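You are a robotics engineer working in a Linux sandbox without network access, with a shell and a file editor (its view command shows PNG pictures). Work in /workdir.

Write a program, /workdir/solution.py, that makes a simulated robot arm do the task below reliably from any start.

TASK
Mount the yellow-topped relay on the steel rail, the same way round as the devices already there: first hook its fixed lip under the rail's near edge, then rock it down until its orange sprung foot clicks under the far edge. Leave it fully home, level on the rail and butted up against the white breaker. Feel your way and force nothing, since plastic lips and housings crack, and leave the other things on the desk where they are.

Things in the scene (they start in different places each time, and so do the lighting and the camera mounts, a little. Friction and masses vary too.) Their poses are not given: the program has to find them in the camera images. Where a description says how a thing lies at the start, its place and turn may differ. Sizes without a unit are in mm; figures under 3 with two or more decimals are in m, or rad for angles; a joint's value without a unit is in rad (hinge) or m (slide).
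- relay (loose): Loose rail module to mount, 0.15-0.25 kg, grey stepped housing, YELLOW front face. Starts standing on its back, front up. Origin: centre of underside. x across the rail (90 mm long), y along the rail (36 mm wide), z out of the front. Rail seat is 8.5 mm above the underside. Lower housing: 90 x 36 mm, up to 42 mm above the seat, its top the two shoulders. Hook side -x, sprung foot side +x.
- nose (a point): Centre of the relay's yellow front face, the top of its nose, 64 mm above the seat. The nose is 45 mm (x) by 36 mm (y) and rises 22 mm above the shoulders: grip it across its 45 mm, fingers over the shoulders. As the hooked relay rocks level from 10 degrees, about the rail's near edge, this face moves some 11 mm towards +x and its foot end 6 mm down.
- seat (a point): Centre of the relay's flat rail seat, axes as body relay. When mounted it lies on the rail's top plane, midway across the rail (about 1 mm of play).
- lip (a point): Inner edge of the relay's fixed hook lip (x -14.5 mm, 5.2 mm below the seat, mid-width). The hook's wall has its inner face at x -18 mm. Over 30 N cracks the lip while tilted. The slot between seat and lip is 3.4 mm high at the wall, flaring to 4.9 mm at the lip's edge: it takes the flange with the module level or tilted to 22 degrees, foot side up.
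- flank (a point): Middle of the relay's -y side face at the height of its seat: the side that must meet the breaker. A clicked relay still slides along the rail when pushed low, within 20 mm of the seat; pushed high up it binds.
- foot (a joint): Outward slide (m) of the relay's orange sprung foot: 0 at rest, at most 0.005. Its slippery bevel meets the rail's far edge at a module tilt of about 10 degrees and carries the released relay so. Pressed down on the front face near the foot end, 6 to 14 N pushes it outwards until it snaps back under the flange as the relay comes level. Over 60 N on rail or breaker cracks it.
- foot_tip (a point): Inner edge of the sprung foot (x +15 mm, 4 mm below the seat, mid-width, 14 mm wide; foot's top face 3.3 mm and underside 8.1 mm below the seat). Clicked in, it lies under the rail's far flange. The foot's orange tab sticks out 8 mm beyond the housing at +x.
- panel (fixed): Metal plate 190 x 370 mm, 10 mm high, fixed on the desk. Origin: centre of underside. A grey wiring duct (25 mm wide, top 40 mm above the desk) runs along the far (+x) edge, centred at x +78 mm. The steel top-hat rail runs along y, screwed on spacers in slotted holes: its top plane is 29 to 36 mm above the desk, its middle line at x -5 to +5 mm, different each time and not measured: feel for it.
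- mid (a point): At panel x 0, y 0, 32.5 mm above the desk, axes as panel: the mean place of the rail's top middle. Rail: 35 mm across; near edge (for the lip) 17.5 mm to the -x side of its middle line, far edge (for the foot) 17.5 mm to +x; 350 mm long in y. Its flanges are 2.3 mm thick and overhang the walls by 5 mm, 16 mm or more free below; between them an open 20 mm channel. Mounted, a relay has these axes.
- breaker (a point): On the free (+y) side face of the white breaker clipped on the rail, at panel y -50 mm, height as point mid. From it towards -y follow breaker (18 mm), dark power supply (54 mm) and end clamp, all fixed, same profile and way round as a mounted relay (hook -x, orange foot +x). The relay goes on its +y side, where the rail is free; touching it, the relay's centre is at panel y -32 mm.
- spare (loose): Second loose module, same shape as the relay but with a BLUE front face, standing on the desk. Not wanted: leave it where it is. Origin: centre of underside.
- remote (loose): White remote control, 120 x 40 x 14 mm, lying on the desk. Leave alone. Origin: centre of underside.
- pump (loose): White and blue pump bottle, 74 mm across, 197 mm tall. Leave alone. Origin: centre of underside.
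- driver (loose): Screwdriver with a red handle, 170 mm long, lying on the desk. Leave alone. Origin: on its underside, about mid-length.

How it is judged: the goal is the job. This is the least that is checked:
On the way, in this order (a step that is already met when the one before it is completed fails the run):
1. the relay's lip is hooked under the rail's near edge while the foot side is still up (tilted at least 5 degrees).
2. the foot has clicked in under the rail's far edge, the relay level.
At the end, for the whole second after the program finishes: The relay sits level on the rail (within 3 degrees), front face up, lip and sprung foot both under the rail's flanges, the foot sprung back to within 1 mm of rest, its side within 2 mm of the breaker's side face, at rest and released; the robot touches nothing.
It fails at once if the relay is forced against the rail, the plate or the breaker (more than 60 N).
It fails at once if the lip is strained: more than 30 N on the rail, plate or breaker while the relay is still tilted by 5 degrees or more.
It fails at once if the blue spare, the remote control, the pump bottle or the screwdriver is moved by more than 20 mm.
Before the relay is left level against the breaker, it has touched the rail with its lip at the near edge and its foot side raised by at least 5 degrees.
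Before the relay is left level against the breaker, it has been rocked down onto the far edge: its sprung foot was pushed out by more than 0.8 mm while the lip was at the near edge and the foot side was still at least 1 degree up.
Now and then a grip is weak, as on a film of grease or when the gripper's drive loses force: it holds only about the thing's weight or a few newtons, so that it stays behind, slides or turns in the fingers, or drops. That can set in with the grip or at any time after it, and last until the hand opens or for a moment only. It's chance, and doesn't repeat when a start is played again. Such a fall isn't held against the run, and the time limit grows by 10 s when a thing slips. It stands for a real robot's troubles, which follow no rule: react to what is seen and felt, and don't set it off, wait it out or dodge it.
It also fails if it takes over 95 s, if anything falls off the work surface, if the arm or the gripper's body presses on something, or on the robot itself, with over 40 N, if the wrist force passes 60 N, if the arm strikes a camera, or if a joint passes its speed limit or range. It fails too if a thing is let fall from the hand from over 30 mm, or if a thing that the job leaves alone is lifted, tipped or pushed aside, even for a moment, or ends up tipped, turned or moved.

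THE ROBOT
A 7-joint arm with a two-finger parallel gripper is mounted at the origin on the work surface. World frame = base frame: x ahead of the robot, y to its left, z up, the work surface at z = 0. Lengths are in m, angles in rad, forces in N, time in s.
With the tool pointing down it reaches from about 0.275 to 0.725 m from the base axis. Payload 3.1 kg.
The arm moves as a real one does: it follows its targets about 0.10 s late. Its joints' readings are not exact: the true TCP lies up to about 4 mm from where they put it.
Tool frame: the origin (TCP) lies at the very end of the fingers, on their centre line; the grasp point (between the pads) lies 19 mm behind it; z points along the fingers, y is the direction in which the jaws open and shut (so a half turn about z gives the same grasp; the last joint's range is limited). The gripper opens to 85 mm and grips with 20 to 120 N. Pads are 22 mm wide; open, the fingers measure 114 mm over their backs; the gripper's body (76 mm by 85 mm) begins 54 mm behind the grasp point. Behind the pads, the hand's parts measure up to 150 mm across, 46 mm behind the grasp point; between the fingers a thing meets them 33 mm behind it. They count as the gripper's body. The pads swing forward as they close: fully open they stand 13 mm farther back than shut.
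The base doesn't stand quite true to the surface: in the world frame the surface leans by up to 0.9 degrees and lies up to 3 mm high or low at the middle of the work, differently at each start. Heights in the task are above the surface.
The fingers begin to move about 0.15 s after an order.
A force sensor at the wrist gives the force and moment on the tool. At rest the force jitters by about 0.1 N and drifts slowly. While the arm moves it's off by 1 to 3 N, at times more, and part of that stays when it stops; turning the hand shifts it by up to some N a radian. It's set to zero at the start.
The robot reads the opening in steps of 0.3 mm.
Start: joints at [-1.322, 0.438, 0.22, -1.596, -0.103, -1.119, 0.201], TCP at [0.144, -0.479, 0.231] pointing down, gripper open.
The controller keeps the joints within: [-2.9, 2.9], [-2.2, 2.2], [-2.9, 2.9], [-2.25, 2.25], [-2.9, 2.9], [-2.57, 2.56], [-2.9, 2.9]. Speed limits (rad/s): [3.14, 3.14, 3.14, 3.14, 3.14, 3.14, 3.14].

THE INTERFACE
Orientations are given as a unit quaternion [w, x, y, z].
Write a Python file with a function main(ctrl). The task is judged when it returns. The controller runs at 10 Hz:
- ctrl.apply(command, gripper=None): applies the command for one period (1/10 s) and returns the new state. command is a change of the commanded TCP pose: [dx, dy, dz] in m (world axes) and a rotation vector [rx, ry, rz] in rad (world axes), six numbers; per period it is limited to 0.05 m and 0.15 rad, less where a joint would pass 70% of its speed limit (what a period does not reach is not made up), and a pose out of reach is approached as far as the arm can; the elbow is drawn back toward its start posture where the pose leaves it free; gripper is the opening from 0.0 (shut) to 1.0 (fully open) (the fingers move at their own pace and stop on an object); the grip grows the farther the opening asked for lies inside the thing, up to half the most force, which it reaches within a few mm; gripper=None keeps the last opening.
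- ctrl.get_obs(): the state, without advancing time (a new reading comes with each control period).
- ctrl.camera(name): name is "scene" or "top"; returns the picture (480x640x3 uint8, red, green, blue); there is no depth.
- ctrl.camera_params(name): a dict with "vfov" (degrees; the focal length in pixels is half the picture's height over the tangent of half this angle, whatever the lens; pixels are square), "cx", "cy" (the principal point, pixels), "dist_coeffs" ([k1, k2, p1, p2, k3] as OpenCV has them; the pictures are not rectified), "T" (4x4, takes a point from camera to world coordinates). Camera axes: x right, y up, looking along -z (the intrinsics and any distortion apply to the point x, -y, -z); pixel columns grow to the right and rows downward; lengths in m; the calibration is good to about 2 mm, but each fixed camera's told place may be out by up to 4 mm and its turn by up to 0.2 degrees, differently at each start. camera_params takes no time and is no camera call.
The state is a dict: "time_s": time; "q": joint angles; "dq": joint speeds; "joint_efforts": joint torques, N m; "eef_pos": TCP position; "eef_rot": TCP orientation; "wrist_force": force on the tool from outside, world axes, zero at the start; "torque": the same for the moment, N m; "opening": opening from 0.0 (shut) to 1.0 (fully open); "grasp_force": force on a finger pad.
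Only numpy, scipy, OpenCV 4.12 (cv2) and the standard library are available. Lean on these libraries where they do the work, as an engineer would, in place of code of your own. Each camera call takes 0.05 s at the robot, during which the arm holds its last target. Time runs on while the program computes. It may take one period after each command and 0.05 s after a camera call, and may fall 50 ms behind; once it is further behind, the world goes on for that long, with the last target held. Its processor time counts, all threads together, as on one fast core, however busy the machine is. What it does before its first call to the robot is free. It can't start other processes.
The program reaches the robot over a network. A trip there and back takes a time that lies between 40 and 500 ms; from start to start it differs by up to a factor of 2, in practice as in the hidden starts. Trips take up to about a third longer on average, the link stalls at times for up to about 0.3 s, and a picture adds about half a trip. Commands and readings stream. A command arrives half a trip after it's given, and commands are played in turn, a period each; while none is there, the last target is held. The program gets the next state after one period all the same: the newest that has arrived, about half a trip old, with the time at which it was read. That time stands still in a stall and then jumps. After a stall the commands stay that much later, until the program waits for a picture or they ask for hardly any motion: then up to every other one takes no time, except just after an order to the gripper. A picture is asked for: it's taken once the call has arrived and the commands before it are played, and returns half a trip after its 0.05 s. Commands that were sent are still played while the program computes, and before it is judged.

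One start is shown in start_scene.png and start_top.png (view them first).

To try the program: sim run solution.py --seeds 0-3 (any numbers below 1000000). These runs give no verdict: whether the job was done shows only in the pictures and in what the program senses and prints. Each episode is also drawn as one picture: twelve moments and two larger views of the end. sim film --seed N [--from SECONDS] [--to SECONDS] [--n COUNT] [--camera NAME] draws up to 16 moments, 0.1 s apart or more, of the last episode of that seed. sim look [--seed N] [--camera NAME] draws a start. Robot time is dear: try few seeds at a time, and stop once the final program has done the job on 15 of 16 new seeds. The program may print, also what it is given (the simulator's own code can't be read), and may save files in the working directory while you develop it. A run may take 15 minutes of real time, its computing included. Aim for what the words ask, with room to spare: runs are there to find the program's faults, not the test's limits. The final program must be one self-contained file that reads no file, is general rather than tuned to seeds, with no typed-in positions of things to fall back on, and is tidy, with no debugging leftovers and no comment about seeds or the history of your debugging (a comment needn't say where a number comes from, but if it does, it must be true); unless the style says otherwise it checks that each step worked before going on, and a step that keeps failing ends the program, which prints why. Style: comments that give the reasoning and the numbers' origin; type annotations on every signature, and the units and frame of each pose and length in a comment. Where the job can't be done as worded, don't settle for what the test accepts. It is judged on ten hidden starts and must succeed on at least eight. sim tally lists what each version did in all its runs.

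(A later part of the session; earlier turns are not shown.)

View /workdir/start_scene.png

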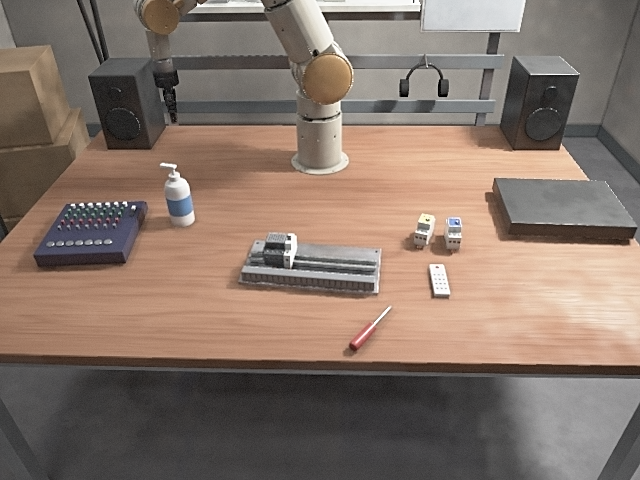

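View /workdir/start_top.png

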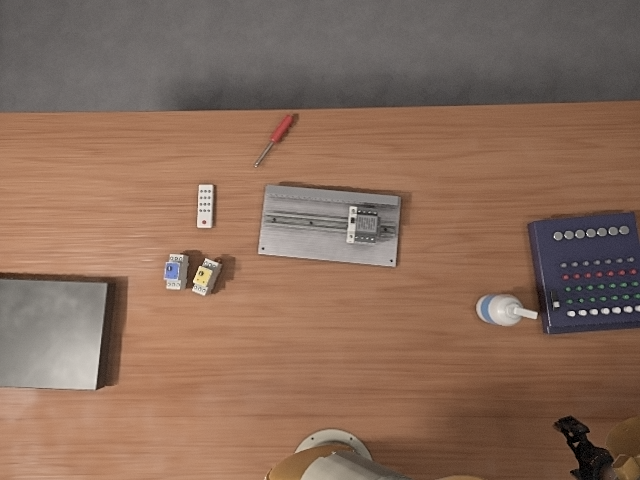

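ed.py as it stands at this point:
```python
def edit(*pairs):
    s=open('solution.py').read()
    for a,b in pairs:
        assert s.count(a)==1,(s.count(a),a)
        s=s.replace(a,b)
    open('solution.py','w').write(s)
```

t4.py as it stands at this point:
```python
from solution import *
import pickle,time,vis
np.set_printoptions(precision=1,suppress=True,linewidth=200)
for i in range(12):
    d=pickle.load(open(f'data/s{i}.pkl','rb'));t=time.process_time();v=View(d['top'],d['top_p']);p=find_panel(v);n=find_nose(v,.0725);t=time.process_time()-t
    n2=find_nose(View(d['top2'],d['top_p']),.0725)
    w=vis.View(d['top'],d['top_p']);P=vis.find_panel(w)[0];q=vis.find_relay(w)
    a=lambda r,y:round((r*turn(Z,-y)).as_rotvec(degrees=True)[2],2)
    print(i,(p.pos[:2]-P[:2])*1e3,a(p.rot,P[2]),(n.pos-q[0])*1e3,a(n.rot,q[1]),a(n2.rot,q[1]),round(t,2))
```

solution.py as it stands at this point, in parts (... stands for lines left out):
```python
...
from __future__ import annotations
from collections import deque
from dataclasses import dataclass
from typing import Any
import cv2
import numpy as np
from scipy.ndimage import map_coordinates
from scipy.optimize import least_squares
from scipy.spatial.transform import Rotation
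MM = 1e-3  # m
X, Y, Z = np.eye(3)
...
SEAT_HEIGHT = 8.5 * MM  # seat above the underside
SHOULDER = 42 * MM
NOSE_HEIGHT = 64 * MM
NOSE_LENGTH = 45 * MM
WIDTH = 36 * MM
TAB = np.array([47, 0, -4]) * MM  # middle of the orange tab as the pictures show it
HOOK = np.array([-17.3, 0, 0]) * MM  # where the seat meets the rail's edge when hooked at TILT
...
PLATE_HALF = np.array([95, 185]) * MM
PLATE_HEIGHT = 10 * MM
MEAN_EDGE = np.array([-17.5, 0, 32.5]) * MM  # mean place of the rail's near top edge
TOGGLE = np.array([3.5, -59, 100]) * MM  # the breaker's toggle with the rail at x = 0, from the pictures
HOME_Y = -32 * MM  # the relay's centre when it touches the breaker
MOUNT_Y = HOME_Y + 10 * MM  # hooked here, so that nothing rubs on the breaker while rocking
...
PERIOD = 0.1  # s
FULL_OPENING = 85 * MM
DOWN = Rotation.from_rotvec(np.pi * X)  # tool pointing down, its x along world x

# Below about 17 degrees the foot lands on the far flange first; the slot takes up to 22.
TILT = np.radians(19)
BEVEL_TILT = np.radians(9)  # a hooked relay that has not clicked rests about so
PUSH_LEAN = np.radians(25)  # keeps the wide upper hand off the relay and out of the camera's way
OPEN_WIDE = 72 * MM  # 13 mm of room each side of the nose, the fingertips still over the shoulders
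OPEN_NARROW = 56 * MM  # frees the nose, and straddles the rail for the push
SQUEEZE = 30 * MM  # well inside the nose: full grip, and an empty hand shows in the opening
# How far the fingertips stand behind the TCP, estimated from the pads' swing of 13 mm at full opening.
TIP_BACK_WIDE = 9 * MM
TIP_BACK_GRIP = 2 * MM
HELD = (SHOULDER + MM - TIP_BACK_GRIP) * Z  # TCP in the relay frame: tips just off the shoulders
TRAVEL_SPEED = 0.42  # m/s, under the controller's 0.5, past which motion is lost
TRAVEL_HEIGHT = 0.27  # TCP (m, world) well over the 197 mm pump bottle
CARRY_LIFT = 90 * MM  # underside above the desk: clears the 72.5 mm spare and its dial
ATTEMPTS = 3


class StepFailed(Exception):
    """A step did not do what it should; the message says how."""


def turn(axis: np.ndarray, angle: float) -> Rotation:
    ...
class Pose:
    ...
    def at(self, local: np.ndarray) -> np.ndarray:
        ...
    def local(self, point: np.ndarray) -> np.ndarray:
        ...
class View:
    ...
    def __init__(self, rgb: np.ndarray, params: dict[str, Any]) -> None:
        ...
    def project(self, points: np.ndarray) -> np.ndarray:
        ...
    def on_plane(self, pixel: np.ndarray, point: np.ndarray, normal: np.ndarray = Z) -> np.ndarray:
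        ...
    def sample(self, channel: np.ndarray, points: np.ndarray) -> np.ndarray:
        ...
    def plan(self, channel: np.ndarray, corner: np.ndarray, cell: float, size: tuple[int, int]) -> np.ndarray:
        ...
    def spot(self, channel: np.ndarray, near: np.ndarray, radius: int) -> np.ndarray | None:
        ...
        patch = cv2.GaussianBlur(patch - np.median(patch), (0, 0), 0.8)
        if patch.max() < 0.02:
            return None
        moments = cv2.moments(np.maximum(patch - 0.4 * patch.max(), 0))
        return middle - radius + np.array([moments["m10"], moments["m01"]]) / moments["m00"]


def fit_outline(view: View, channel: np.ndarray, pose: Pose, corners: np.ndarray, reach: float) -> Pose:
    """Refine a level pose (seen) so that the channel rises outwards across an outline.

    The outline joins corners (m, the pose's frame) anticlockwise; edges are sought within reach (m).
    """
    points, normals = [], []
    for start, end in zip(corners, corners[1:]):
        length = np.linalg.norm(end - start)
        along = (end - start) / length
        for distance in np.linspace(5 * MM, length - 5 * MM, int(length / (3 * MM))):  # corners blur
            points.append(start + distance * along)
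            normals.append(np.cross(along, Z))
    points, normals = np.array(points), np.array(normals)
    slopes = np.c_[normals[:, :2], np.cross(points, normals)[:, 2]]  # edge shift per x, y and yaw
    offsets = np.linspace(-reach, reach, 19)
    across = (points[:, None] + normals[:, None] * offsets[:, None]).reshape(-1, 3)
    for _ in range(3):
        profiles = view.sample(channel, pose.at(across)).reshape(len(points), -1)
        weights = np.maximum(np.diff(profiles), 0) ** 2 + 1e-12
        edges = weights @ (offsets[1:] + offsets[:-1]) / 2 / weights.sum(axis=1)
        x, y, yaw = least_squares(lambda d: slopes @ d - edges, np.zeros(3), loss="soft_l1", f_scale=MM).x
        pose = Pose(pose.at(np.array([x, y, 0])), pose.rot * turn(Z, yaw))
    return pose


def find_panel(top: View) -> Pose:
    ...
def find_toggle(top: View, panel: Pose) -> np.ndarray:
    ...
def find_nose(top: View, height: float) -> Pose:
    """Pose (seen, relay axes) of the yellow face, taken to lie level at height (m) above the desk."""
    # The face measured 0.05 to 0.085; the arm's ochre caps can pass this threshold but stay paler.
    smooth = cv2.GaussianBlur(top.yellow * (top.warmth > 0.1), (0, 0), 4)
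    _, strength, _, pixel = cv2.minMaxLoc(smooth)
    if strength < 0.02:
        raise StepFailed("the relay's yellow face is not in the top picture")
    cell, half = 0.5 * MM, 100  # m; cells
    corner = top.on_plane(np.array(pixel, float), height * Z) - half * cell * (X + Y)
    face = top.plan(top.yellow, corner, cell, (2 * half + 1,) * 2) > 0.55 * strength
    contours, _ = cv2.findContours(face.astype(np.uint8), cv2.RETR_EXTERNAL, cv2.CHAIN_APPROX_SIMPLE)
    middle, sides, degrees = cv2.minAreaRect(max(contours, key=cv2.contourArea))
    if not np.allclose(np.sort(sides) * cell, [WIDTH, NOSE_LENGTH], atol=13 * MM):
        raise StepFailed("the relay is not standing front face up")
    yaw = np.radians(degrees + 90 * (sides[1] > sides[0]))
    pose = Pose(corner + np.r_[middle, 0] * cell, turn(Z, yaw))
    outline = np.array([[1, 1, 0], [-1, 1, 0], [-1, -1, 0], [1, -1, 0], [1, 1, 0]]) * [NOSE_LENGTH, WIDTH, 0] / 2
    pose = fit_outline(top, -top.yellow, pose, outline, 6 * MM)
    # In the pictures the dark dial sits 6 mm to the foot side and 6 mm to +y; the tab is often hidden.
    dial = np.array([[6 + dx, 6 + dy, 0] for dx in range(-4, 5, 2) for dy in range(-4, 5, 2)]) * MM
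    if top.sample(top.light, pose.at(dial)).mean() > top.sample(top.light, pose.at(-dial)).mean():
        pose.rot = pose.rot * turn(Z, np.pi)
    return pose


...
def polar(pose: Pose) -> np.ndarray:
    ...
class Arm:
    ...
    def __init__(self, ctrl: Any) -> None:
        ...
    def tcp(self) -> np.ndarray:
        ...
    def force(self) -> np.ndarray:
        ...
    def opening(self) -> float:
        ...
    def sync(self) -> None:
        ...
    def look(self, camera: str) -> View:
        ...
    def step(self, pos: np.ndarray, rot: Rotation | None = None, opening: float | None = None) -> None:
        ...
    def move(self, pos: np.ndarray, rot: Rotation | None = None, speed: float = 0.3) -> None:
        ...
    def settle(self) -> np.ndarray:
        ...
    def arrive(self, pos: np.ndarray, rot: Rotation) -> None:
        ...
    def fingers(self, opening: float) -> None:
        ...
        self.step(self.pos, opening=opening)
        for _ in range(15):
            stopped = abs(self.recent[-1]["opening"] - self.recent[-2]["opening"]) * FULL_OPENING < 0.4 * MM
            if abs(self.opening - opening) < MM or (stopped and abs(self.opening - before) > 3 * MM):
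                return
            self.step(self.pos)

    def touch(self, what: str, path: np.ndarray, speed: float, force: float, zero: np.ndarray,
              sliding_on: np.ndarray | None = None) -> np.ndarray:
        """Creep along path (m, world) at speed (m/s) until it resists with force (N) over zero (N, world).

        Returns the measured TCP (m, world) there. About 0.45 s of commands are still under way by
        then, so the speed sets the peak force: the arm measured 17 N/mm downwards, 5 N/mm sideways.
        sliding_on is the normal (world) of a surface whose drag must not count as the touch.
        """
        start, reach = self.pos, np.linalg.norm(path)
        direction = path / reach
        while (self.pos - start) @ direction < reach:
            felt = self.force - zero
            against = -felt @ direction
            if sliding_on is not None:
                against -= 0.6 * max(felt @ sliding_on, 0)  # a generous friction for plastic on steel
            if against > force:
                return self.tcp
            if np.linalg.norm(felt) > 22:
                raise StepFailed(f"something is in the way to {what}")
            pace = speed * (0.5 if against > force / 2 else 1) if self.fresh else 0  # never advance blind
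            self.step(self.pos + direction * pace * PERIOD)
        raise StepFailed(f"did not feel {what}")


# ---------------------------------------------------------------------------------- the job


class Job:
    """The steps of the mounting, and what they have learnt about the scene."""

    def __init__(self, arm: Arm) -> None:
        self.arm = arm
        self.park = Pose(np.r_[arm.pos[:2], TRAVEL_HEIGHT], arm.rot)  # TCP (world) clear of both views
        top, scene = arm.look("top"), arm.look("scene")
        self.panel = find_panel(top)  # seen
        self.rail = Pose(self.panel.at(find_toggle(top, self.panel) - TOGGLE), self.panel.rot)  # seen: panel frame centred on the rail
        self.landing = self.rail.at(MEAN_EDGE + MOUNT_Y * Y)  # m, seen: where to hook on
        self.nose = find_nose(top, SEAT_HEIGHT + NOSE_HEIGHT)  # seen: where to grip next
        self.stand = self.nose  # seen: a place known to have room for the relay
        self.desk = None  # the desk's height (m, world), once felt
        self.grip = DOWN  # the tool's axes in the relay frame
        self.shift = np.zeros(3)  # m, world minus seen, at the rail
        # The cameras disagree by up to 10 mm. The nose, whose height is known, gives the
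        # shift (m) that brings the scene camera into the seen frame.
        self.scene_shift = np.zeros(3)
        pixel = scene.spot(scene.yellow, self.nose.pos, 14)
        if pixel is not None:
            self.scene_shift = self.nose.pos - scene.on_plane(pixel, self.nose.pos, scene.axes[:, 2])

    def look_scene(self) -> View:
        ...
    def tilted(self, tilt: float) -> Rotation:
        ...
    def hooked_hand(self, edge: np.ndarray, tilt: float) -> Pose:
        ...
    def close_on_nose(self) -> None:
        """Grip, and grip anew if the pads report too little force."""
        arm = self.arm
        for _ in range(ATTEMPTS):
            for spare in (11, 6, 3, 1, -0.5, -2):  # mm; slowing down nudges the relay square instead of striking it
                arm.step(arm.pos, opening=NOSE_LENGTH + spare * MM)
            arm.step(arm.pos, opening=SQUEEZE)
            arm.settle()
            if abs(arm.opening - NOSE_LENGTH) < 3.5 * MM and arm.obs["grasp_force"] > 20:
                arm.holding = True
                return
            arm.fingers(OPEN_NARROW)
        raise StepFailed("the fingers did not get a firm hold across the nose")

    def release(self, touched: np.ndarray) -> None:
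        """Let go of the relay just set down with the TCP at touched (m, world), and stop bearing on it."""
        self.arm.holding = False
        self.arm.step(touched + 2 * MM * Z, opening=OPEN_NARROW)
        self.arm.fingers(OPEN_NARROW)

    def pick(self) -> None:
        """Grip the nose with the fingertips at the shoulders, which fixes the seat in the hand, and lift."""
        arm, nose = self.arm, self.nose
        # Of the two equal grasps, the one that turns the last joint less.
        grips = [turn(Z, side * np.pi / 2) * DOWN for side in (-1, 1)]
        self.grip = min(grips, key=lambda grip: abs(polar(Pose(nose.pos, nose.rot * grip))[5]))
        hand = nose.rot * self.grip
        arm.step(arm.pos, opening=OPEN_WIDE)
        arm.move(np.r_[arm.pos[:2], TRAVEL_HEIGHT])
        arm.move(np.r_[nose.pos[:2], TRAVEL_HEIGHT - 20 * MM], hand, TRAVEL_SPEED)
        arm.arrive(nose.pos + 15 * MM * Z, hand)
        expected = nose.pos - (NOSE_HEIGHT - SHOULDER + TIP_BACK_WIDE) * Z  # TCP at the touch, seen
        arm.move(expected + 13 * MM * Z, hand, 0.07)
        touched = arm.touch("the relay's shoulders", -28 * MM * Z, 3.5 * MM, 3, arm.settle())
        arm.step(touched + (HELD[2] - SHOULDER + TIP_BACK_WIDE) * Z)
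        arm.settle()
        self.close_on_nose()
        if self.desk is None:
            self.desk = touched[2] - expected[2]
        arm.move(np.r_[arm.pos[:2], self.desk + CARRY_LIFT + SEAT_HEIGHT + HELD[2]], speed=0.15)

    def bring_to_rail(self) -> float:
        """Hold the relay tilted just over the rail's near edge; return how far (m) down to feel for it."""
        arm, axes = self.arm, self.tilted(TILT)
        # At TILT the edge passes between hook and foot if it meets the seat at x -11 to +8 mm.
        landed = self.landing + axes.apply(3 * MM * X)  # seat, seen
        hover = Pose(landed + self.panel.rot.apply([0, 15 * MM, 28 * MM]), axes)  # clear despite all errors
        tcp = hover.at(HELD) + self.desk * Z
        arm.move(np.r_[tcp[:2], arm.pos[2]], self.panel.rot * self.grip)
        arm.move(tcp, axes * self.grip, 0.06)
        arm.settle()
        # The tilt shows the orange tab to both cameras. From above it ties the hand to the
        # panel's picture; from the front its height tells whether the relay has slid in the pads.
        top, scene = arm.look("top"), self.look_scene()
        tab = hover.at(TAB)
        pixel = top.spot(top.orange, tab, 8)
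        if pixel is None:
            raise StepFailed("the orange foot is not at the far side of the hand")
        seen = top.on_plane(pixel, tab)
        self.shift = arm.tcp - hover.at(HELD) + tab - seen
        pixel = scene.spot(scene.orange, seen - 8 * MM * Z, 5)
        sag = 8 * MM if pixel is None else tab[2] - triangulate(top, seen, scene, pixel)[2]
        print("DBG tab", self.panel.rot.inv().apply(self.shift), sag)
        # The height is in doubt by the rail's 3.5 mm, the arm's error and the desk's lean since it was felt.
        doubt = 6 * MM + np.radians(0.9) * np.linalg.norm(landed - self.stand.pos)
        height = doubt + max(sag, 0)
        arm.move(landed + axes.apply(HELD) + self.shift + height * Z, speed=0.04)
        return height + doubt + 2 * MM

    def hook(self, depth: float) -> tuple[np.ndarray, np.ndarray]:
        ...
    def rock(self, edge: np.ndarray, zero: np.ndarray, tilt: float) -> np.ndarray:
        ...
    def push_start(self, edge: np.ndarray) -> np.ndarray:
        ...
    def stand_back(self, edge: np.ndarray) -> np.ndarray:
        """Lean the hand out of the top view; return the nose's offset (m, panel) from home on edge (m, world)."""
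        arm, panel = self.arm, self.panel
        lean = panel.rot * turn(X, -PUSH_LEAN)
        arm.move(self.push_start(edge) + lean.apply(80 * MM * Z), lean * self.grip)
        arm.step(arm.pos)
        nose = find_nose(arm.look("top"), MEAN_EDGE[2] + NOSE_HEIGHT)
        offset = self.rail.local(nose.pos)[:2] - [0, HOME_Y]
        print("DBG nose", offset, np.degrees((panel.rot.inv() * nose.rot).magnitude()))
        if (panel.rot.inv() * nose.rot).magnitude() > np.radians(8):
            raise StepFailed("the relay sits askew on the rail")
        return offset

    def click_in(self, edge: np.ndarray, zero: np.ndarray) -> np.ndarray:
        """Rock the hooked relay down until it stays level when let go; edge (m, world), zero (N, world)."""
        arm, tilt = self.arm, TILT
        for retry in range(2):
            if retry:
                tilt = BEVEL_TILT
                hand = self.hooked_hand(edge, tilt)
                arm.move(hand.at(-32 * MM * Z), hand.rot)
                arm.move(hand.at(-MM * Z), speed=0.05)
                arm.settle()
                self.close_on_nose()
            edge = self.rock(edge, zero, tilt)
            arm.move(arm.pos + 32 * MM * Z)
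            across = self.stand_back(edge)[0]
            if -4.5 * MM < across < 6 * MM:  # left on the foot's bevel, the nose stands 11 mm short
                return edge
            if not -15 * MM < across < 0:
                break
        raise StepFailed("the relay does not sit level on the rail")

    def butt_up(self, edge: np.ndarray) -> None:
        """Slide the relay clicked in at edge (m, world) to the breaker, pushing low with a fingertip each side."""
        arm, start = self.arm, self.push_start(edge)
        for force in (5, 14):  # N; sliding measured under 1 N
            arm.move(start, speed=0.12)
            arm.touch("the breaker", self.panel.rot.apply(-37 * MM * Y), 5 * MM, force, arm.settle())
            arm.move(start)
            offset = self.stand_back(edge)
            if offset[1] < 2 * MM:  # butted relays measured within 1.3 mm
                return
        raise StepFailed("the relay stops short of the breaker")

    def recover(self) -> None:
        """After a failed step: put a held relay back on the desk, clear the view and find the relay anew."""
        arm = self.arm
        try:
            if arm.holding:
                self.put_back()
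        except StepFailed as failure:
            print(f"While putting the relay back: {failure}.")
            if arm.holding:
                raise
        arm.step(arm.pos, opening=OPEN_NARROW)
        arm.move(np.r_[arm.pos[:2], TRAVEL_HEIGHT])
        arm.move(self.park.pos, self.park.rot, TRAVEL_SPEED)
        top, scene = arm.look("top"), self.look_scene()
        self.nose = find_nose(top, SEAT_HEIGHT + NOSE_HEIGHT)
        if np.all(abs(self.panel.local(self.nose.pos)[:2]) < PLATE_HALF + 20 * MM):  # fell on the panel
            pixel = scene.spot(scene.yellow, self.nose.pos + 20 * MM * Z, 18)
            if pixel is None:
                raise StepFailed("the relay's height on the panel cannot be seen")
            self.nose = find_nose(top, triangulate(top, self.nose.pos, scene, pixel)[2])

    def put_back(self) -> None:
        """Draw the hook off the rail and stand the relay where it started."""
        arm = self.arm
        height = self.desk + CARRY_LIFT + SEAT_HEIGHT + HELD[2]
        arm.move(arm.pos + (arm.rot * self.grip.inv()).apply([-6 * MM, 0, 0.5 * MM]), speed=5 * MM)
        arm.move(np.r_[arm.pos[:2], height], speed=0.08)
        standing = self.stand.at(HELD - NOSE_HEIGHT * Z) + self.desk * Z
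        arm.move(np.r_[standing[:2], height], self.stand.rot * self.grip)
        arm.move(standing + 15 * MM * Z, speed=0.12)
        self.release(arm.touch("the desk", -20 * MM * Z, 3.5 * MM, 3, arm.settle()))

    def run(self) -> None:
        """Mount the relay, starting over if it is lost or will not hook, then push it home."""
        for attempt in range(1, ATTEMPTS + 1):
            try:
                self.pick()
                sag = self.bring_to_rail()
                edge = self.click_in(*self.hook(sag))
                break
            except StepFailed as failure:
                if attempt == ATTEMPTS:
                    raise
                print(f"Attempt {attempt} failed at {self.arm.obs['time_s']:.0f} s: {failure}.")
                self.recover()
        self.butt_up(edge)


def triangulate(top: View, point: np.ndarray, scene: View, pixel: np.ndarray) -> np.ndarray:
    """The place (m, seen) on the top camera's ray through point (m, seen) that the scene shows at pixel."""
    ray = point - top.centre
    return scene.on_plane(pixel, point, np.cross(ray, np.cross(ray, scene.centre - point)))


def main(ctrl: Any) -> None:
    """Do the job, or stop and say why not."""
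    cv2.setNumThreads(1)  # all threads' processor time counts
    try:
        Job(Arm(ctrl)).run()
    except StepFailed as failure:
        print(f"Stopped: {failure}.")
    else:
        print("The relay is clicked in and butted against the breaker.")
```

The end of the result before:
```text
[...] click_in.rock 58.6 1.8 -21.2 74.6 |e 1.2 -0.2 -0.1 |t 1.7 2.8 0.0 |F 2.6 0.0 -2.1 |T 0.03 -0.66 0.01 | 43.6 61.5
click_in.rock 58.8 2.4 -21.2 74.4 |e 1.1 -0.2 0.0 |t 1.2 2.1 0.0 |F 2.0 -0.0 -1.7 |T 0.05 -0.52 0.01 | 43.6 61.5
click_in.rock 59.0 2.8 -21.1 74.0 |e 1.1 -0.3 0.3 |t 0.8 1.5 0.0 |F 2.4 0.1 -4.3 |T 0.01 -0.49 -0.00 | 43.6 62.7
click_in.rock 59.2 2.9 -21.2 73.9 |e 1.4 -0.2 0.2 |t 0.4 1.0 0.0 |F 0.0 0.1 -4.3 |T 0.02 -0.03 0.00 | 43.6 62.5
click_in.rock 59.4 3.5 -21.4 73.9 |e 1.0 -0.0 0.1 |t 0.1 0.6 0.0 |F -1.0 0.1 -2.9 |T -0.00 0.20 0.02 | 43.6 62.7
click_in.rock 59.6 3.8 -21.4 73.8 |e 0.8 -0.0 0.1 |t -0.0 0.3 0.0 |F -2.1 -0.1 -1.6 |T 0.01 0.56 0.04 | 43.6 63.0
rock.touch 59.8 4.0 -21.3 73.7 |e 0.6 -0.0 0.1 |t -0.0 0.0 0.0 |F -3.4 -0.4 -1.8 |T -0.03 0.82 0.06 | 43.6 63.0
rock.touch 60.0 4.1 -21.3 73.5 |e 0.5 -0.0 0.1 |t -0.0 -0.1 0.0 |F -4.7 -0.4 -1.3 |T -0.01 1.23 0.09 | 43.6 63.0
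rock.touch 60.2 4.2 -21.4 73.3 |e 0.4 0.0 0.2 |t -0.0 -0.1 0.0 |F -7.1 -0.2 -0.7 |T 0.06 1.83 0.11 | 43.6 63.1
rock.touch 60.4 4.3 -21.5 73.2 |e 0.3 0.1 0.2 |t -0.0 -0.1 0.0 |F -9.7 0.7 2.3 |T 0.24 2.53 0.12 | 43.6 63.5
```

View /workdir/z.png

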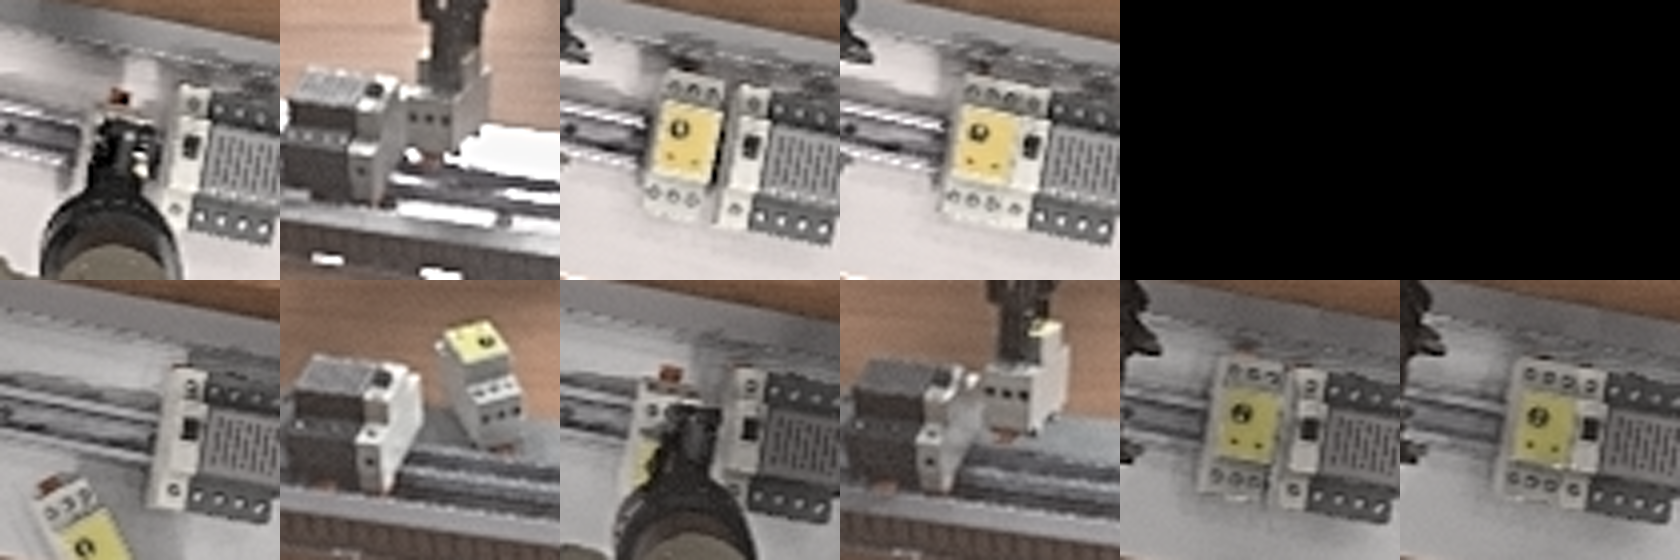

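```bash
cd /workdir; sed -i '/print("DBG/d' solution.py; python3 - <<'E'
from ed import edit
s=open('solution.py').read()
cut=lambda a,b:s[s.index(a):s.index(b)]
edit(
(cut('    def touch(','# ---------------------------------------------------------------------------------- the job'),
'''    def creep(self, path: np.ndarray, speed: float, force: float, zero: np.ndarray,
              sliding_on: np.ndarray | None = None) -> bool:
        """Creep along path (m, world) at speed (m/s); True if it resisted with force (N) over zero (N, world).

        About 0.45 s of commands are still under way by then, so the speed sets the peak force:
        the arm measured 17 N/mm downwards and 5 N/mm sideways.
        sliding_on is the normal (world) of a surface whose drag must not count as resistance.
        """
        start, reach = self.pos, np.linalg.norm(path)
        direction = path / reach
        while (self.pos - start) @ direction < reach:
            felt = self.force - zero
            against = -felt @ direction
            if sliding_on is not None:
                against -= 0.6 * max(felt @ sliding_on, 0)  # a generous friction for plastic on steel
            if against > force:
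                return True
            if np.linalg.norm(felt) > FORCE_LIMIT:
                raise StepFailed("something is in the way")
            pace = speed * (0.5 if against > force / 2 else 1) if self.fresh else 0  # never advance blind
            self.step(self.pos + direction * pace * PERIOD)
        return False

    def touch(self, what: str, path: np.ndarray, speed: float, force: float, zero: np.ndarray,
              sliding_on: np.ndarray | None = None) -> np.ndarray:
        """Creep (arguments as there) up to something that must be met; return the measured TCP (m, world)."""
        if not self.creep(path, speed, force, zero, sliding_on):
            raise StepFailed(f"did not feel {what}")
        return self.tcp


'''),
("ATTEMPTS = 3","FORCE_LIMIT = 26  # N, short of the 30 N that crack the lip\nFIRM_GRIP = 40  # N on a pad; a sound grip measured 60\nATTEMPTS = 3"),
("load > 26","load > FORCE_LIMIT"),
('arm.obs["grasp_force"] > 20','arm.obs["grasp_force"] > FIRM_GRIP'),
(cut("    # The face measured 0.05","    cell, half = 0.5 * MM"),
'''    ahead = np.array([[0.2, -0.7, 0], [0.9, -0.7, 0], [0.9, 0.7, 0], [0.2, 0.7, 0]])  # m, seen: leaves out the base
    searched = cv2.fillConvexPoly(np.zeros_like(top.yellow), top.project(ahead).astype(np.int32), 1)
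    smooth = cv2.GaussianBlur(top.yellow * (top.warmth > 0.1) * searched, (0, 0), 4)
    _, strength, _, pixel = cv2.minMaxLoc(smooth)
    if strength < 0.02:  # the face measured 0.046 or more
        raise StepFailed("the relay's yellow face is not in the top picture; it may have fallen over")
'''),
("    def pick(self)",'''    def draw_free(self, path: np.ndarray) -> None:
        """Creep along path (m, world) with a relay that may be caught on the rail; let go if it is."""
        # 12 N on the raw reading are well over the relay's weight and the sensor's drift.
        if self.arm.creep(path, 4 * MM, 12, np.zeros(3)):
            self.release(self.arm.tcp)
            raise StepFailed("the relay is caught on the rail")

    def on_panel(self, point: np.ndarray) -> bool:
        """Whether a relay centred over point (m, seen) would stand on the panel."""
        return bool(np.all(abs(self.panel.local(point)[:2]) < PLATE_HALF + WIDTH / 2))

    def pick(self)'''),
("""        arm.move(np.r_[arm.pos[:2], self.desk + CARRY_LIFT + SEAT_HEIGHT + HELD[2]], speed=0.15)
""","""        if self.on_panel(nose.pos):
            self.draw_free(10 * MM * Z)
        arm.move(np.r_[arm.pos[:2], self.desk + CARRY_HEIGHT], speed=0.15)
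        if arm.obs["grasp_force"] < FIRM_GRIP:
            raise StepFailed("the grip went weak on lifting")
"""),
("CARRY_LIFT = 90 * MM  # underside above the desk: clears the 72.5 mm spare and its dial","CARRY_HEIGHT = 90 * MM + SEAT_HEIGHT + HELD[2]  # TCP above the desk: the relay clears the 72.5 mm spare"),
(cut("        try:\n            if arm.holding:","        arm.step(arm.pos, opening=OPEN_NARROW)\n        arm.move(np.r_"),"        if arm.holding:\n            self.put_back()\n"),
("if np.all(abs(self.panel.local(self.nose.pos)[:2]) < PLATE_HALF + 20 * MM):  # fell on the panel","if self.on_panel(self.nose.pos):  # so its height is unknown"),
(cut("        height = self.desk + CARRY_LIFT","    def run(self)"),
'''        height = self.desk + CARRY_HEIGHT
        if self.on_panel(arm.pos):
            axes = arm.rot * self.grip.inv()
            arm.step(arm.tcp + axes.apply([-MM, 0, MM / 2]))  # unloads whatever stopped it
            arm.settle()
            self.draw_free(axes.apply(-5 * MM * X))
        arm.move(np.r_[arm.pos[:2], height], speed=0.08)
        standing = self.stand.at(HELD - NOSE_HEIGHT * Z) + self.desk * Z  # TCP, world
        arm.move(np.r_[standing[:2], height], self.stand.rot * self.grip)
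        arm.move(standing + 22 * MM * Z, speed=0.15)  # it may have slid down by the nose's 22 mm
        self.release(arm.touch("the desk", -27 * MM * Z, 4 * MM, 4, arm.settle()))

'''),
("""        self.rail = Pose(self.panel.at(find_toggle(top, self.panel) - TOGGLE), self.panel.rot)  # seen: panel frame centred on the rail""",
"""        # The panel frame (seen), shifted to where the rail and the breaker really are.
        self.rail = Pose(self.panel.at(find_toggle(top, self.panel) - TOGGLE), self.panel.rot)"""),
("self.desk = None  #","self.desk: float | None = None  #"),
('''"""Lean the hand out of the top view; return the nose's offset (m, panel) from home on edge (m, world)."""''',
 '''"""Lean the hand away from the relay at edge (m, world); return its nose's offset from home (m, panel x, y)."""'''),
("        arm.step(arm.pos)\n        nose =","        arm.step(arm.pos)  # the arm follows a period late\n        nose ="),
("""            if offset[1] < 2 * MM:  # butted relays measured within 1.3 mm
                return
""","""            if not LEVEL[0] < offset[0] < LEVEL[1]:
                raise StepFailed("the relay is no longer level after the push")
            if offset[1] < 2 * MM:  # butted relays measured within 1.3 mm
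                return offset
"""),
("if -4.5 * MM < across < 6 * MM:  # left on the foot's bevel, the nose stands 11 mm short","if LEVEL[0] < across < LEVEL[1]:"),
("            if not -15 * MM < across < 0:\n","            if not -15 * MM < across < 0:  # not on the bevel either, so gripping it anew here is blind\n"),
("PUSH_LEAN =","LEVEL = (-4.5 * MM, 6 * MM)  # a level nose's panel x from the rail's middle; on the bevel it is near -10 mm\nPUSH_LEAN ="),
('''    def butt_up(self, edge: np.ndarray) -> None:
        """Slide the relay clicked in at edge (m, world) to the breaker, pushing low with a fingertip each side."""''',
'''    def butt_up(self, edge: np.ndarray) -> np.ndarray:
        """Slide the relay clicked in at edge (m, world) to the breaker, a fingertip low on each side of the rail.

        Returns the nose's remaining offset from home (m, panel x, y).
        """'''),
('''    def run(self) -> None:
        """Mount the relay, starting over if it is lost or will not hook, then push it home."""''','''    def run(self) -> None:
        """Mount the relay, starting over if it is lost or will not hook, then push it home."""'''),
("        self.butt_up(edge)\n","""        across, along = self.butt_up(edge) / MM
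        print(f"Mounted: the nose is seen {across:+.1f} mm across and {along:+.1f} mm along the rail from home.")
"""),
("""    else:
        print("The relay is clicked in and butted against the breaker.")
""",""),
(cut("def triangulate","def main"),""),
("def fit_outline",cut("def triangulate","def main")+"def fit_outline"),
("        sag = 8 * MM if pixel","        # Unseen, a moderate slide (m) is assumed, which only costs time.\n        sag = 8 * MM if pixel"),
("        arm.move(expected + 13 * MM * Z, hand, 0.07)","        arm.move(expected + 13 * MM * Z, hand, 0.07)  # covers the desk's height and lean, and the arm's error"),
)
E
awk 'length>120{print FILENAME": "FNR}' solution.py; python3 t4.py | head -4; sed -n '/^class Job/,$p' solution.py; sim run solution.py --seeds 1000-1005 | sed 's/(forces smoothed.*limit)//' | grep -v printed:
```

```text
0 [-0.  0.] -0.0 [ 0.4 -0.2  0. ] -1.57 -0.47 0.07
1 [-0. -0.] -0.0 [ 0.2 -0.8  0. ] 0.4 0.67 0.05
2 [0. 0.] 0.01 [0.4 3.  0. ] -1.23 0.08 0.05
3 [ 0. -0.] 0.0 [-0.3  0.2  0. ] -0.86 0.8 0.05
class Job:
    """The steps of the mounting, and what they have learnt about the scene."""

    def __init__(self, arm: Arm) -> None:
        self.arm = arm
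        self.park = Pose(np.r_[arm.pos[:2], TRAVEL_HEIGHT], arm.rot)  # TCP (world) clear of both views
        top, scene = arm.look("top"), arm.look("scene")
        self.panel = find_panel(top)  # seen
        # The panel frame (seen), shifted to where the rail and the breaker really are.
        self.rail = Pose(self.panel.at(find_toggle(top, self.panel) - TOGGLE), self.panel.rot)
        self.landing = self.rail.at(MEAN_EDGE + MOUNT_Y * Y)  # m, seen: where to hook on
        self.nose = find_nose(top, SEAT_HEIGHT + NOSE_HEIGHT)  # seen: where to grip next
        self.stand = self.nose  # seen: a place known to have room for the relay
        self.desk: float | None = None  # the desk's height (m, world), once felt
        self.grip = DOWN  # the tool's axes in the relay frame
        self.shift = np.zeros(3)  # m, world minus seen, at the rail
        # The cameras disagree by up to 10 mm. The nose, whose height is known, gives the
        # shift (m) that brings the scene camera into the seen frame.
        self.scene_shift = np.zeros(3)
        pixel = scene.spot(scene.yellow, self.nose.pos, 14)
        if pixel is not None:
            self.scene_shift = self.nose.pos - scene.on_plane(pixel, self.nose.pos, scene.axes[:, 2])

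    def look_scene(self) -> View:
        """A scene picture in the seen frame."""
        scene = self.arm.look("scene")
        scene.centre = scene.centre + self.scene_shift
        return scene

    def tilted(self, tilt: float) -> Rotation:
        """The relay's axes (world) when square to the rail with its foot side up by tilt (rad)."""
        return self.panel.rot * turn(Y, -tilt)

    def hooked_hand(self, edge: np.ndarray, tilt: float) -> Pose:
        """The TCP pose (world) that holds the relay hooked on edge (m, world) at tilt (rad)."""
        axes = self.tilted(tilt)
        return Pose(edge + axes.apply(HELD - HOOK), axes * self.grip)

    def close_on_nose(self) -> None:
        """Grip, and grip anew if the pads report too little force."""
        arm = self.arm
        for _ in range(ATTEMPTS):
            for spare in (11, 6, 3, 1, -0.5, -2):  # mm; slowing down nudges the relay square instead of striking it
                arm.step(arm.pos, opening=NOSE_LENGTH + spare * MM)
            arm.step(arm.pos, opening=SQUEEZE)
            arm.settle()
            if abs(arm.opening - NOSE_LENGTH) < 3.5 * MM and arm.obs["grasp_force"] > FIRM_GRIP:
                arm.holding = True
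                return
            arm.fingers(OPEN_NARROW)
        raise StepFailed("the fingers did not get a firm hold across the nose")

    def release(self, touched: np.ndarray) -> None:
        """Let go of the relay just set down with the TCP at touched (m, world), and stop bearing on it."""
        self.arm.holding = False
        self.arm.step(touched + 2 * MM * Z, opening=OPEN_NARROW)
        self.arm.fingers(OPEN_NARROW)

    def draw_free(self, path: np.ndarray) -> None:
        """Creep along path (m, world) with a relay that may be caught on the rail; let go if it is."""
        # 12 N on the raw reading are well over the relay's weight and the sensor's drift.
        if self.arm.creep(path, 4 * MM, 12, np.zeros(3)):
            self.release(self.arm.tcp)
            raise StepFailed("the relay is caught on the rail")

    def on_panel(self, point: np.ndarray) -> bool:
        """Whether a relay centred over point (m, seen) would stand on the panel."""
        return bool(np.all(abs(self.panel.local(point)[:2]) < PLATE_HALF + WIDTH / 2))

    def pick(self) -> None:
        """Grip the nose with the fingertips at the shoulders, which fixes the seat in the hand, and lift."""
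        arm, nose = self.arm, self.nose
        # Of the two equal grasps, the one that turns the last joint less.
        grips = [turn(Z, side * np.pi / 2) * DOWN for side in (-1, 1)]
        self.grip = min(grips, key=lambda grip: abs(polar(Pose(nose.pos, nose.rot * grip))[5]))
        hand = nose.rot * self.grip
        arm.step(arm.pos, opening=OPEN_WIDE)
        arm.move(np.r_[arm.pos[:2], TRAVEL_HEIGHT])
        arm.move(np.r_[nose.pos[:2], TRAVEL_HEIGHT - 20 * MM], hand, TRAVEL_SPEED)
        arm.arrive(nose.pos + 15 * MM * Z, hand)
        expected = nose.pos - (NOSE_HEIGHT - SHOULDER + TIP_BACK_WIDE) * Z  # TCP at the touch, seen
        arm.move(expected + 13 * MM * Z, hand, 0.07)  # covers the desk's height and lean, and the arm's error
        touched = arm.touch("the relay's shoulders", -28 * MM * Z, 3.5 * MM, 3, arm.settle())
        arm.step(touched + (HELD[2] - SHOULDER + TIP_BACK_WIDE) * Z)
        arm.settle()
        self.close_on_nose()
        if self.desk is None:
            self.desk = touched[2] - expected[2]
        if self.on_panel(nose.pos):
            self.draw_free(10 * MM * Z)
        arm.move(np.r_[arm.pos[:2], self.desk + CARRY_HEIGHT], speed=0.15)
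        if arm.obs["grasp_force"] < FIRM_GRIP:
            raise StepFailed("the grip went weak on lifting")

    def bring_to_rail(self) -> float:
        """Hold the relay tilted just over the rail's near edge; return how far (m) down to feel for it."""
        arm, axes = self.arm, self.tilted(TILT)
        # At TILT the edge passes between hook and foot if it meets the seat at x -11 to +8 mm.
        landed = self.landing + axes.apply(3 * MM * X)  # seat, seen
        hover = Pose(landed + self.panel.rot.apply([0, 15 * MM, 28 * MM]), axes)  # clear despite all errors
        tcp = hover.at(HELD) + self.desk * Z
        arm.move(np.r_[tcp[:2], arm.pos[2]], self.panel.rot * self.grip)
        arm.move(tcp, axes * self.grip, 0.06)
        arm.settle()
        # The tilt shows the orange tab to both cameras. From above it ties the hand to the
        # panel's picture; from the front its height tells whether the relay has slid in the pads.
        top, scene = arm.look("top"), self.look_scene()
        tab = hover.at(TAB)
        pixel = top.spot(top.orange, tab, 8)
        if pixel is None:
            raise StepFailed("the orange foot is not at the far side of the hand")
        seen = top.on_plane(pixel, tab)
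        self.shift = arm.tcp - hover.at(HELD) + tab - seen
        pixel = scene.spot(scene.orange, seen - 8 * MM * Z, 5)
        # Unseen, a moderate slide (m) is assumed, which only costs time.
        sag = 8 * MM if pixel is None else tab[2] - triangulate(top, seen, scene, pixel)[2]
        # The height is in doubt by the rail's 3.5 mm, the arm's error and the desk's lean since it was felt.
        doubt = 6 * MM + np.radians(0.9) * np.linalg.norm(landed - self.stand.pos)
        height = doubt + max(sag, 0)
        arm.move(landed + axes.apply(HELD) + self.shift + height * Z, speed=0.04)
        return height + doubt + 2 * MM

    def hook(self, depth: float) -> tuple[np.ndarray, np.ndarray]:
        """Feel for the rail's top with the seat, at most depth (m) down, then for its edge with the hook.

        Returns the edge (m, world) and the force reading (N, world) of the freely held relay.
        """
        arm, axes = self.arm, self.tilted(TILT)
        zero = arm.settle()
        touched = arm.touch("the rail's top", -depth * Z, 2.1 * MM, 3, zero)
        start = touched + 0.7 * MM * Z  # puts the flange midway in the slot's 1.1 mm of play
        along = axes.apply(X)
        arm.step(start)
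        touched = arm.touch("the rail's edge in the hook", 25 * MM * along, 3.3 * MM, 4, zero, axes.apply(Z))
        hooked = start + ((touched - start) @ along - 0.3 * MM) * along  # less the flex at 4 N
        arm.step(hooked)
        edge = hooked + axes.apply(HOOK - HELD)
        off = self.panel.rot.inv().apply(edge - self.shift - self.landing)
        if abs(off[0]) > 9 * MM:  # arm and picture were found to differ by up to 5 mm
            raise StepFailed("the hook stopped where the rail's edge cannot be")
        return edge, zero

    def rock(self, edge: np.ndarray, zero: np.ndarray, tilt: float) -> np.ndarray:
        """Rock from tilt (rad) to level about edge (m, world), seat the relay and let go; return the edge.

        The pivot yields to the force over zero (N, world), slowly enough for the link's delay.
        """
        arm, panel = self.arm, self.panel.rot
        gains = np.array([0.2, 0.1, 0.05]) * MM  # m/s per N, panel axes
        for _ in range(150):
            felt = panel.inv().apply(arm.force - zero)
            load = np.linalg.norm(felt)
            if load > FORCE_LIMIT:
                raise StepFailed("the relay jams while rocking down")
            if arm.fresh:
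                # Keep the hook lightly on the edge, and bear down once the foot is on its bevel.
                wanted = np.array([-1.5, 0, np.clip(felt[2], 2 if tilt < BEVEL_TILT else -1, 6)])
                edge = edge + panel.apply(gains * (felt - wanted)) * PERIOD
                if load < 18:  # the foot needs 14 N at most
                    rate = min(np.radians(3.8), np.radians(1) + tilt)  # rad/s, slowing as the seat lands
                    tilt = max(tilt - rate * PERIOD, 0)
            hand = self.hooked_hand(edge, tilt)
            arm.step(hand.pos, hand.rot)
            if tilt == 0:
                break
        else:
            raise StepFailed("the relay does not come level")
        touched = arm.touch("the rail under the level seat", -8 * MM * Z, 0.8 * MM, 4, zero)
        self.release(touched)
        return touched + panel.apply(HOOK - HELD)

    def push_start(self, edge: np.ndarray) -> np.ndarray:
        """TCP (m, world) with the leaning fingertips at the seat's height, short of the flank.

        The pads reach 10 mm ahead of the TCP, and the grip may have been 8 mm off centre.
        """
        return edge + self.panel.rot.apply((WIDTH / 2 + 18 * MM) * Y - 2 * MM * Z - HOOK)

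    def stand_back(self, edge: np.ndarray) -> np.ndarray:
        """Lean the hand away from the relay at edge (m, world); return its nose's offset from home (m, panel x, y)."""
        arm, panel = self.arm, self.panel
        lean = panel.rot * turn(X, -PUSH_LEAN)
        arm.move(self.push_start(edge) + lean.apply(80 * MM * Z), lean * self.grip)
        arm.step(arm.pos)  # the arm follows a period late
        nose = find_nose(arm.look("top"), MEAN_EDGE[2] + NOSE_HEIGHT)
        offset = self.rail.local(nose.pos)[:2] - [0, HOME_Y]
        if (panel.rot.inv() * nose.rot).magnitude() > np.radians(8):
            raise StepFailed("the relay sits askew on the rail")
        return offset

    def click_in(self, edge: np.ndarray, zero: np.ndarray) -> np.ndarray:
        """Rock the hooked relay down until it stays level when let go; edge (m, world), zero (N, world)."""
        arm, tilt = self.arm, TILT
        for retry in range(2):
            if retry:
                tilt = BEVEL_TILT
                hand = self.hooked_hand(edge, tilt)
                arm.move(hand.at(-32 * MM * Z), hand.rot)
                arm.move(hand.at(-MM * Z), speed=0.05)
                arm.settle()
                self.close_on_nose()
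            edge = self.rock(edge, zero, tilt)
            arm.move(arm.pos + 32 * MM * Z)
            across = self.stand_back(edge)[0]
            if LEVEL[0] < across < LEVEL[1]:
                return edge
            if not -15 * MM < across < 0:  # not on the bevel either, so gripping it anew here is blind
                break
        raise StepFailed("the relay does not sit level on the rail")

    def butt_up(self, edge: np.ndarray) -> np.ndarray:
        """Slide the relay clicked in at edge (m, world) to the breaker, a fingertip low on each side of the rail.

        Returns the nose's remaining offset from home (m, panel x, y).
        """
        arm, start = self.arm, self.push_start(edge)
        for force in (5, 14):  # N; sliding measured under 1 N
            arm.move(start, speed=0.12)
            arm.touch("the breaker", self.panel.rot.apply(-37 * MM * Y), 5 * MM, force, arm.settle())
            arm.move(start)
            offset = self.stand_back(edge)
            if not LEVEL[0] < offset[0] < LEVEL[1]:
                raise StepFailed("the relay is no longer level after the push")
            if offset[1] < 2 * MM:  # butted relays measured within 1.3 mm
                return offset
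        raise StepFailed("the relay stops short of the breaker")

    def recover(self) -> None:
        """After a failed step: put a held relay back on the desk, clear the view and find the relay anew."""
        arm = self.arm
        if arm.holding:
            self.put_back()
        arm.step(arm.pos, opening=OPEN_NARROW)
        arm.move(np.r_[arm.pos[:2], TRAVEL_HEIGHT])
        arm.move(self.park.pos, self.park.rot, TRAVEL_SPEED)
        top, scene = arm.look("top"), self.look_scene()
        self.nose = find_nose(top, SEAT_HEIGHT + NOSE_HEIGHT)
        if self.on_panel(self.nose.pos):  # so its height is unknown
            pixel = scene.spot(scene.yellow, self.nose.pos + 20 * MM * Z, 18)
            if pixel is None:
                raise StepFailed("the relay's height on the panel cannot be seen")
            self.nose = find_nose(top, triangulate(top, self.nose.pos, scene, pixel)[2])

    def put_back(self) -> None:
        """Draw the hook off the rail and stand the relay where it started."""
        arm = self.arm
        height = self.desk + CARRY_HEIGHT
        if self.on_panel(arm.pos):
            axes = arm.rot * self.grip.inv()
            arm.step(arm.tcp + axes.apply([-MM, 0, MM / 2]))  # unloads whatever stopped it
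            arm.settle()
            self.draw_free(axes.apply(-5 * MM * X))
        arm.move(np.r_[arm.pos[:2], height], speed=0.08)
        standing = self.stand.at(HELD - NOSE_HEIGHT * Z) + self.desk * Z  # TCP, world
        arm.move(np.r_[standing[:2], height], self.stand.rot * self.grip)
        arm.move(standing + 22 * MM * Z, speed=0.15)  # it may have slid down by the nose's 22 mm
        self.release(arm.touch("the desk", -27 * MM * Z, 4 * MM, 4, arm.settle()))

    def run(self) -> None:
        """Mount the relay, starting over if it is lost or will not hook, then push it home."""
        for attempt in range(1, ATTEMPTS + 1):
            try:
                self.pick()
                sag = self.bring_to_rail()
                edge = self.click_in(*self.hook(sag))
                break
            except StepFailed as failure:
                if attempt == ATTEMPTS:
                    raise
                print(f"Attempt {attempt} failed at {self.arm.obs['time_s']:.0f} s: {failure}.")
                self.recover()
        across, along = self.butt_up(edge) / MM
        print(f"Mounted: the nose is seen {across:+.1f} mm across and {along:+.1f} mm along the rail from home.")


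def main(ctrl: Any) -> None:
    """Do the job, or stop and say why not."""
    cv2.setNumThreads(1)  # all threads' processor time counts
    try:
        Job(Arm(ctrl)).run()
    except StepFailed as failure:
        print(f"Stopped: {failure}.")
seed 1000: ran (55.93 s, 0.06 s of it while the program computed)
  peaks : {'wrist_N': 15.07, 'joint_speed': 0.38}
    Mounted: the nose is seen +0.7 mm across and -0.9 mm along the rail from home.
seed 1001: ran (78.07 s, 0.06 s of it while the program computed)
  peaks : {'wrist_N': 24.79, 'joint_speed': 0.32}
    Attempt 1 failed at 16 s: the relay slipped out of the fingers.
    Mounted: the nose is seen +0.1 mm across and -1.1 mm along the rail from home.
seed 1002: ran (52.44 s, 0.06 s of it while the program computed)
  peaks : {'wrist_N': 12.95, 'joint_speed': 0.32}
    Mounted: the nose is seen -0.6 mm across and -1.1 mm along the rail from home.
seed 1003: ran (53.39 s, 0.06 s of it while the program computed)
  peaks : {'wrist_N': 17.63, 'joint_speed': 0.35}
    Mounted: the nose is seen -1.6 mm across and +0.2 mm along the rail from home.
seed 1004: ran (56.55 s, 0.05 s of it while the program computed)
  peaks : {'wrist_N': 12.69, 'joint_speed': 0.38}
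    Mounted: the nose is seen -0.8 mm across and +1.4 mm along the rail from home.
seed 1005: ran (49.27 s, 0.06 s of it while the program computed)
  peaks : {'wrist_N': 19.82, 'joint_speed': 0.33}
    Mounted: the nose is seen -1.6 mm across and -0.8 mm along the rail from home.
seed 1000 drawn, picture: /workdir/pics/film_40_1000.png
seed 1001 drawn, picture: /workdir/pics/film_40_1001.png
seed 1002 drawn, picture: /workdir/pics/film_40_1002.png
seed 1003 drawn, picture: /workdir/pics/film_40_1003.png
seed 1004 drawn, picture: /workdir/pics/film_40_1004.png
seed 1005 drawn, picture: /workdir/pics/film_40_1005.png
6 run
```

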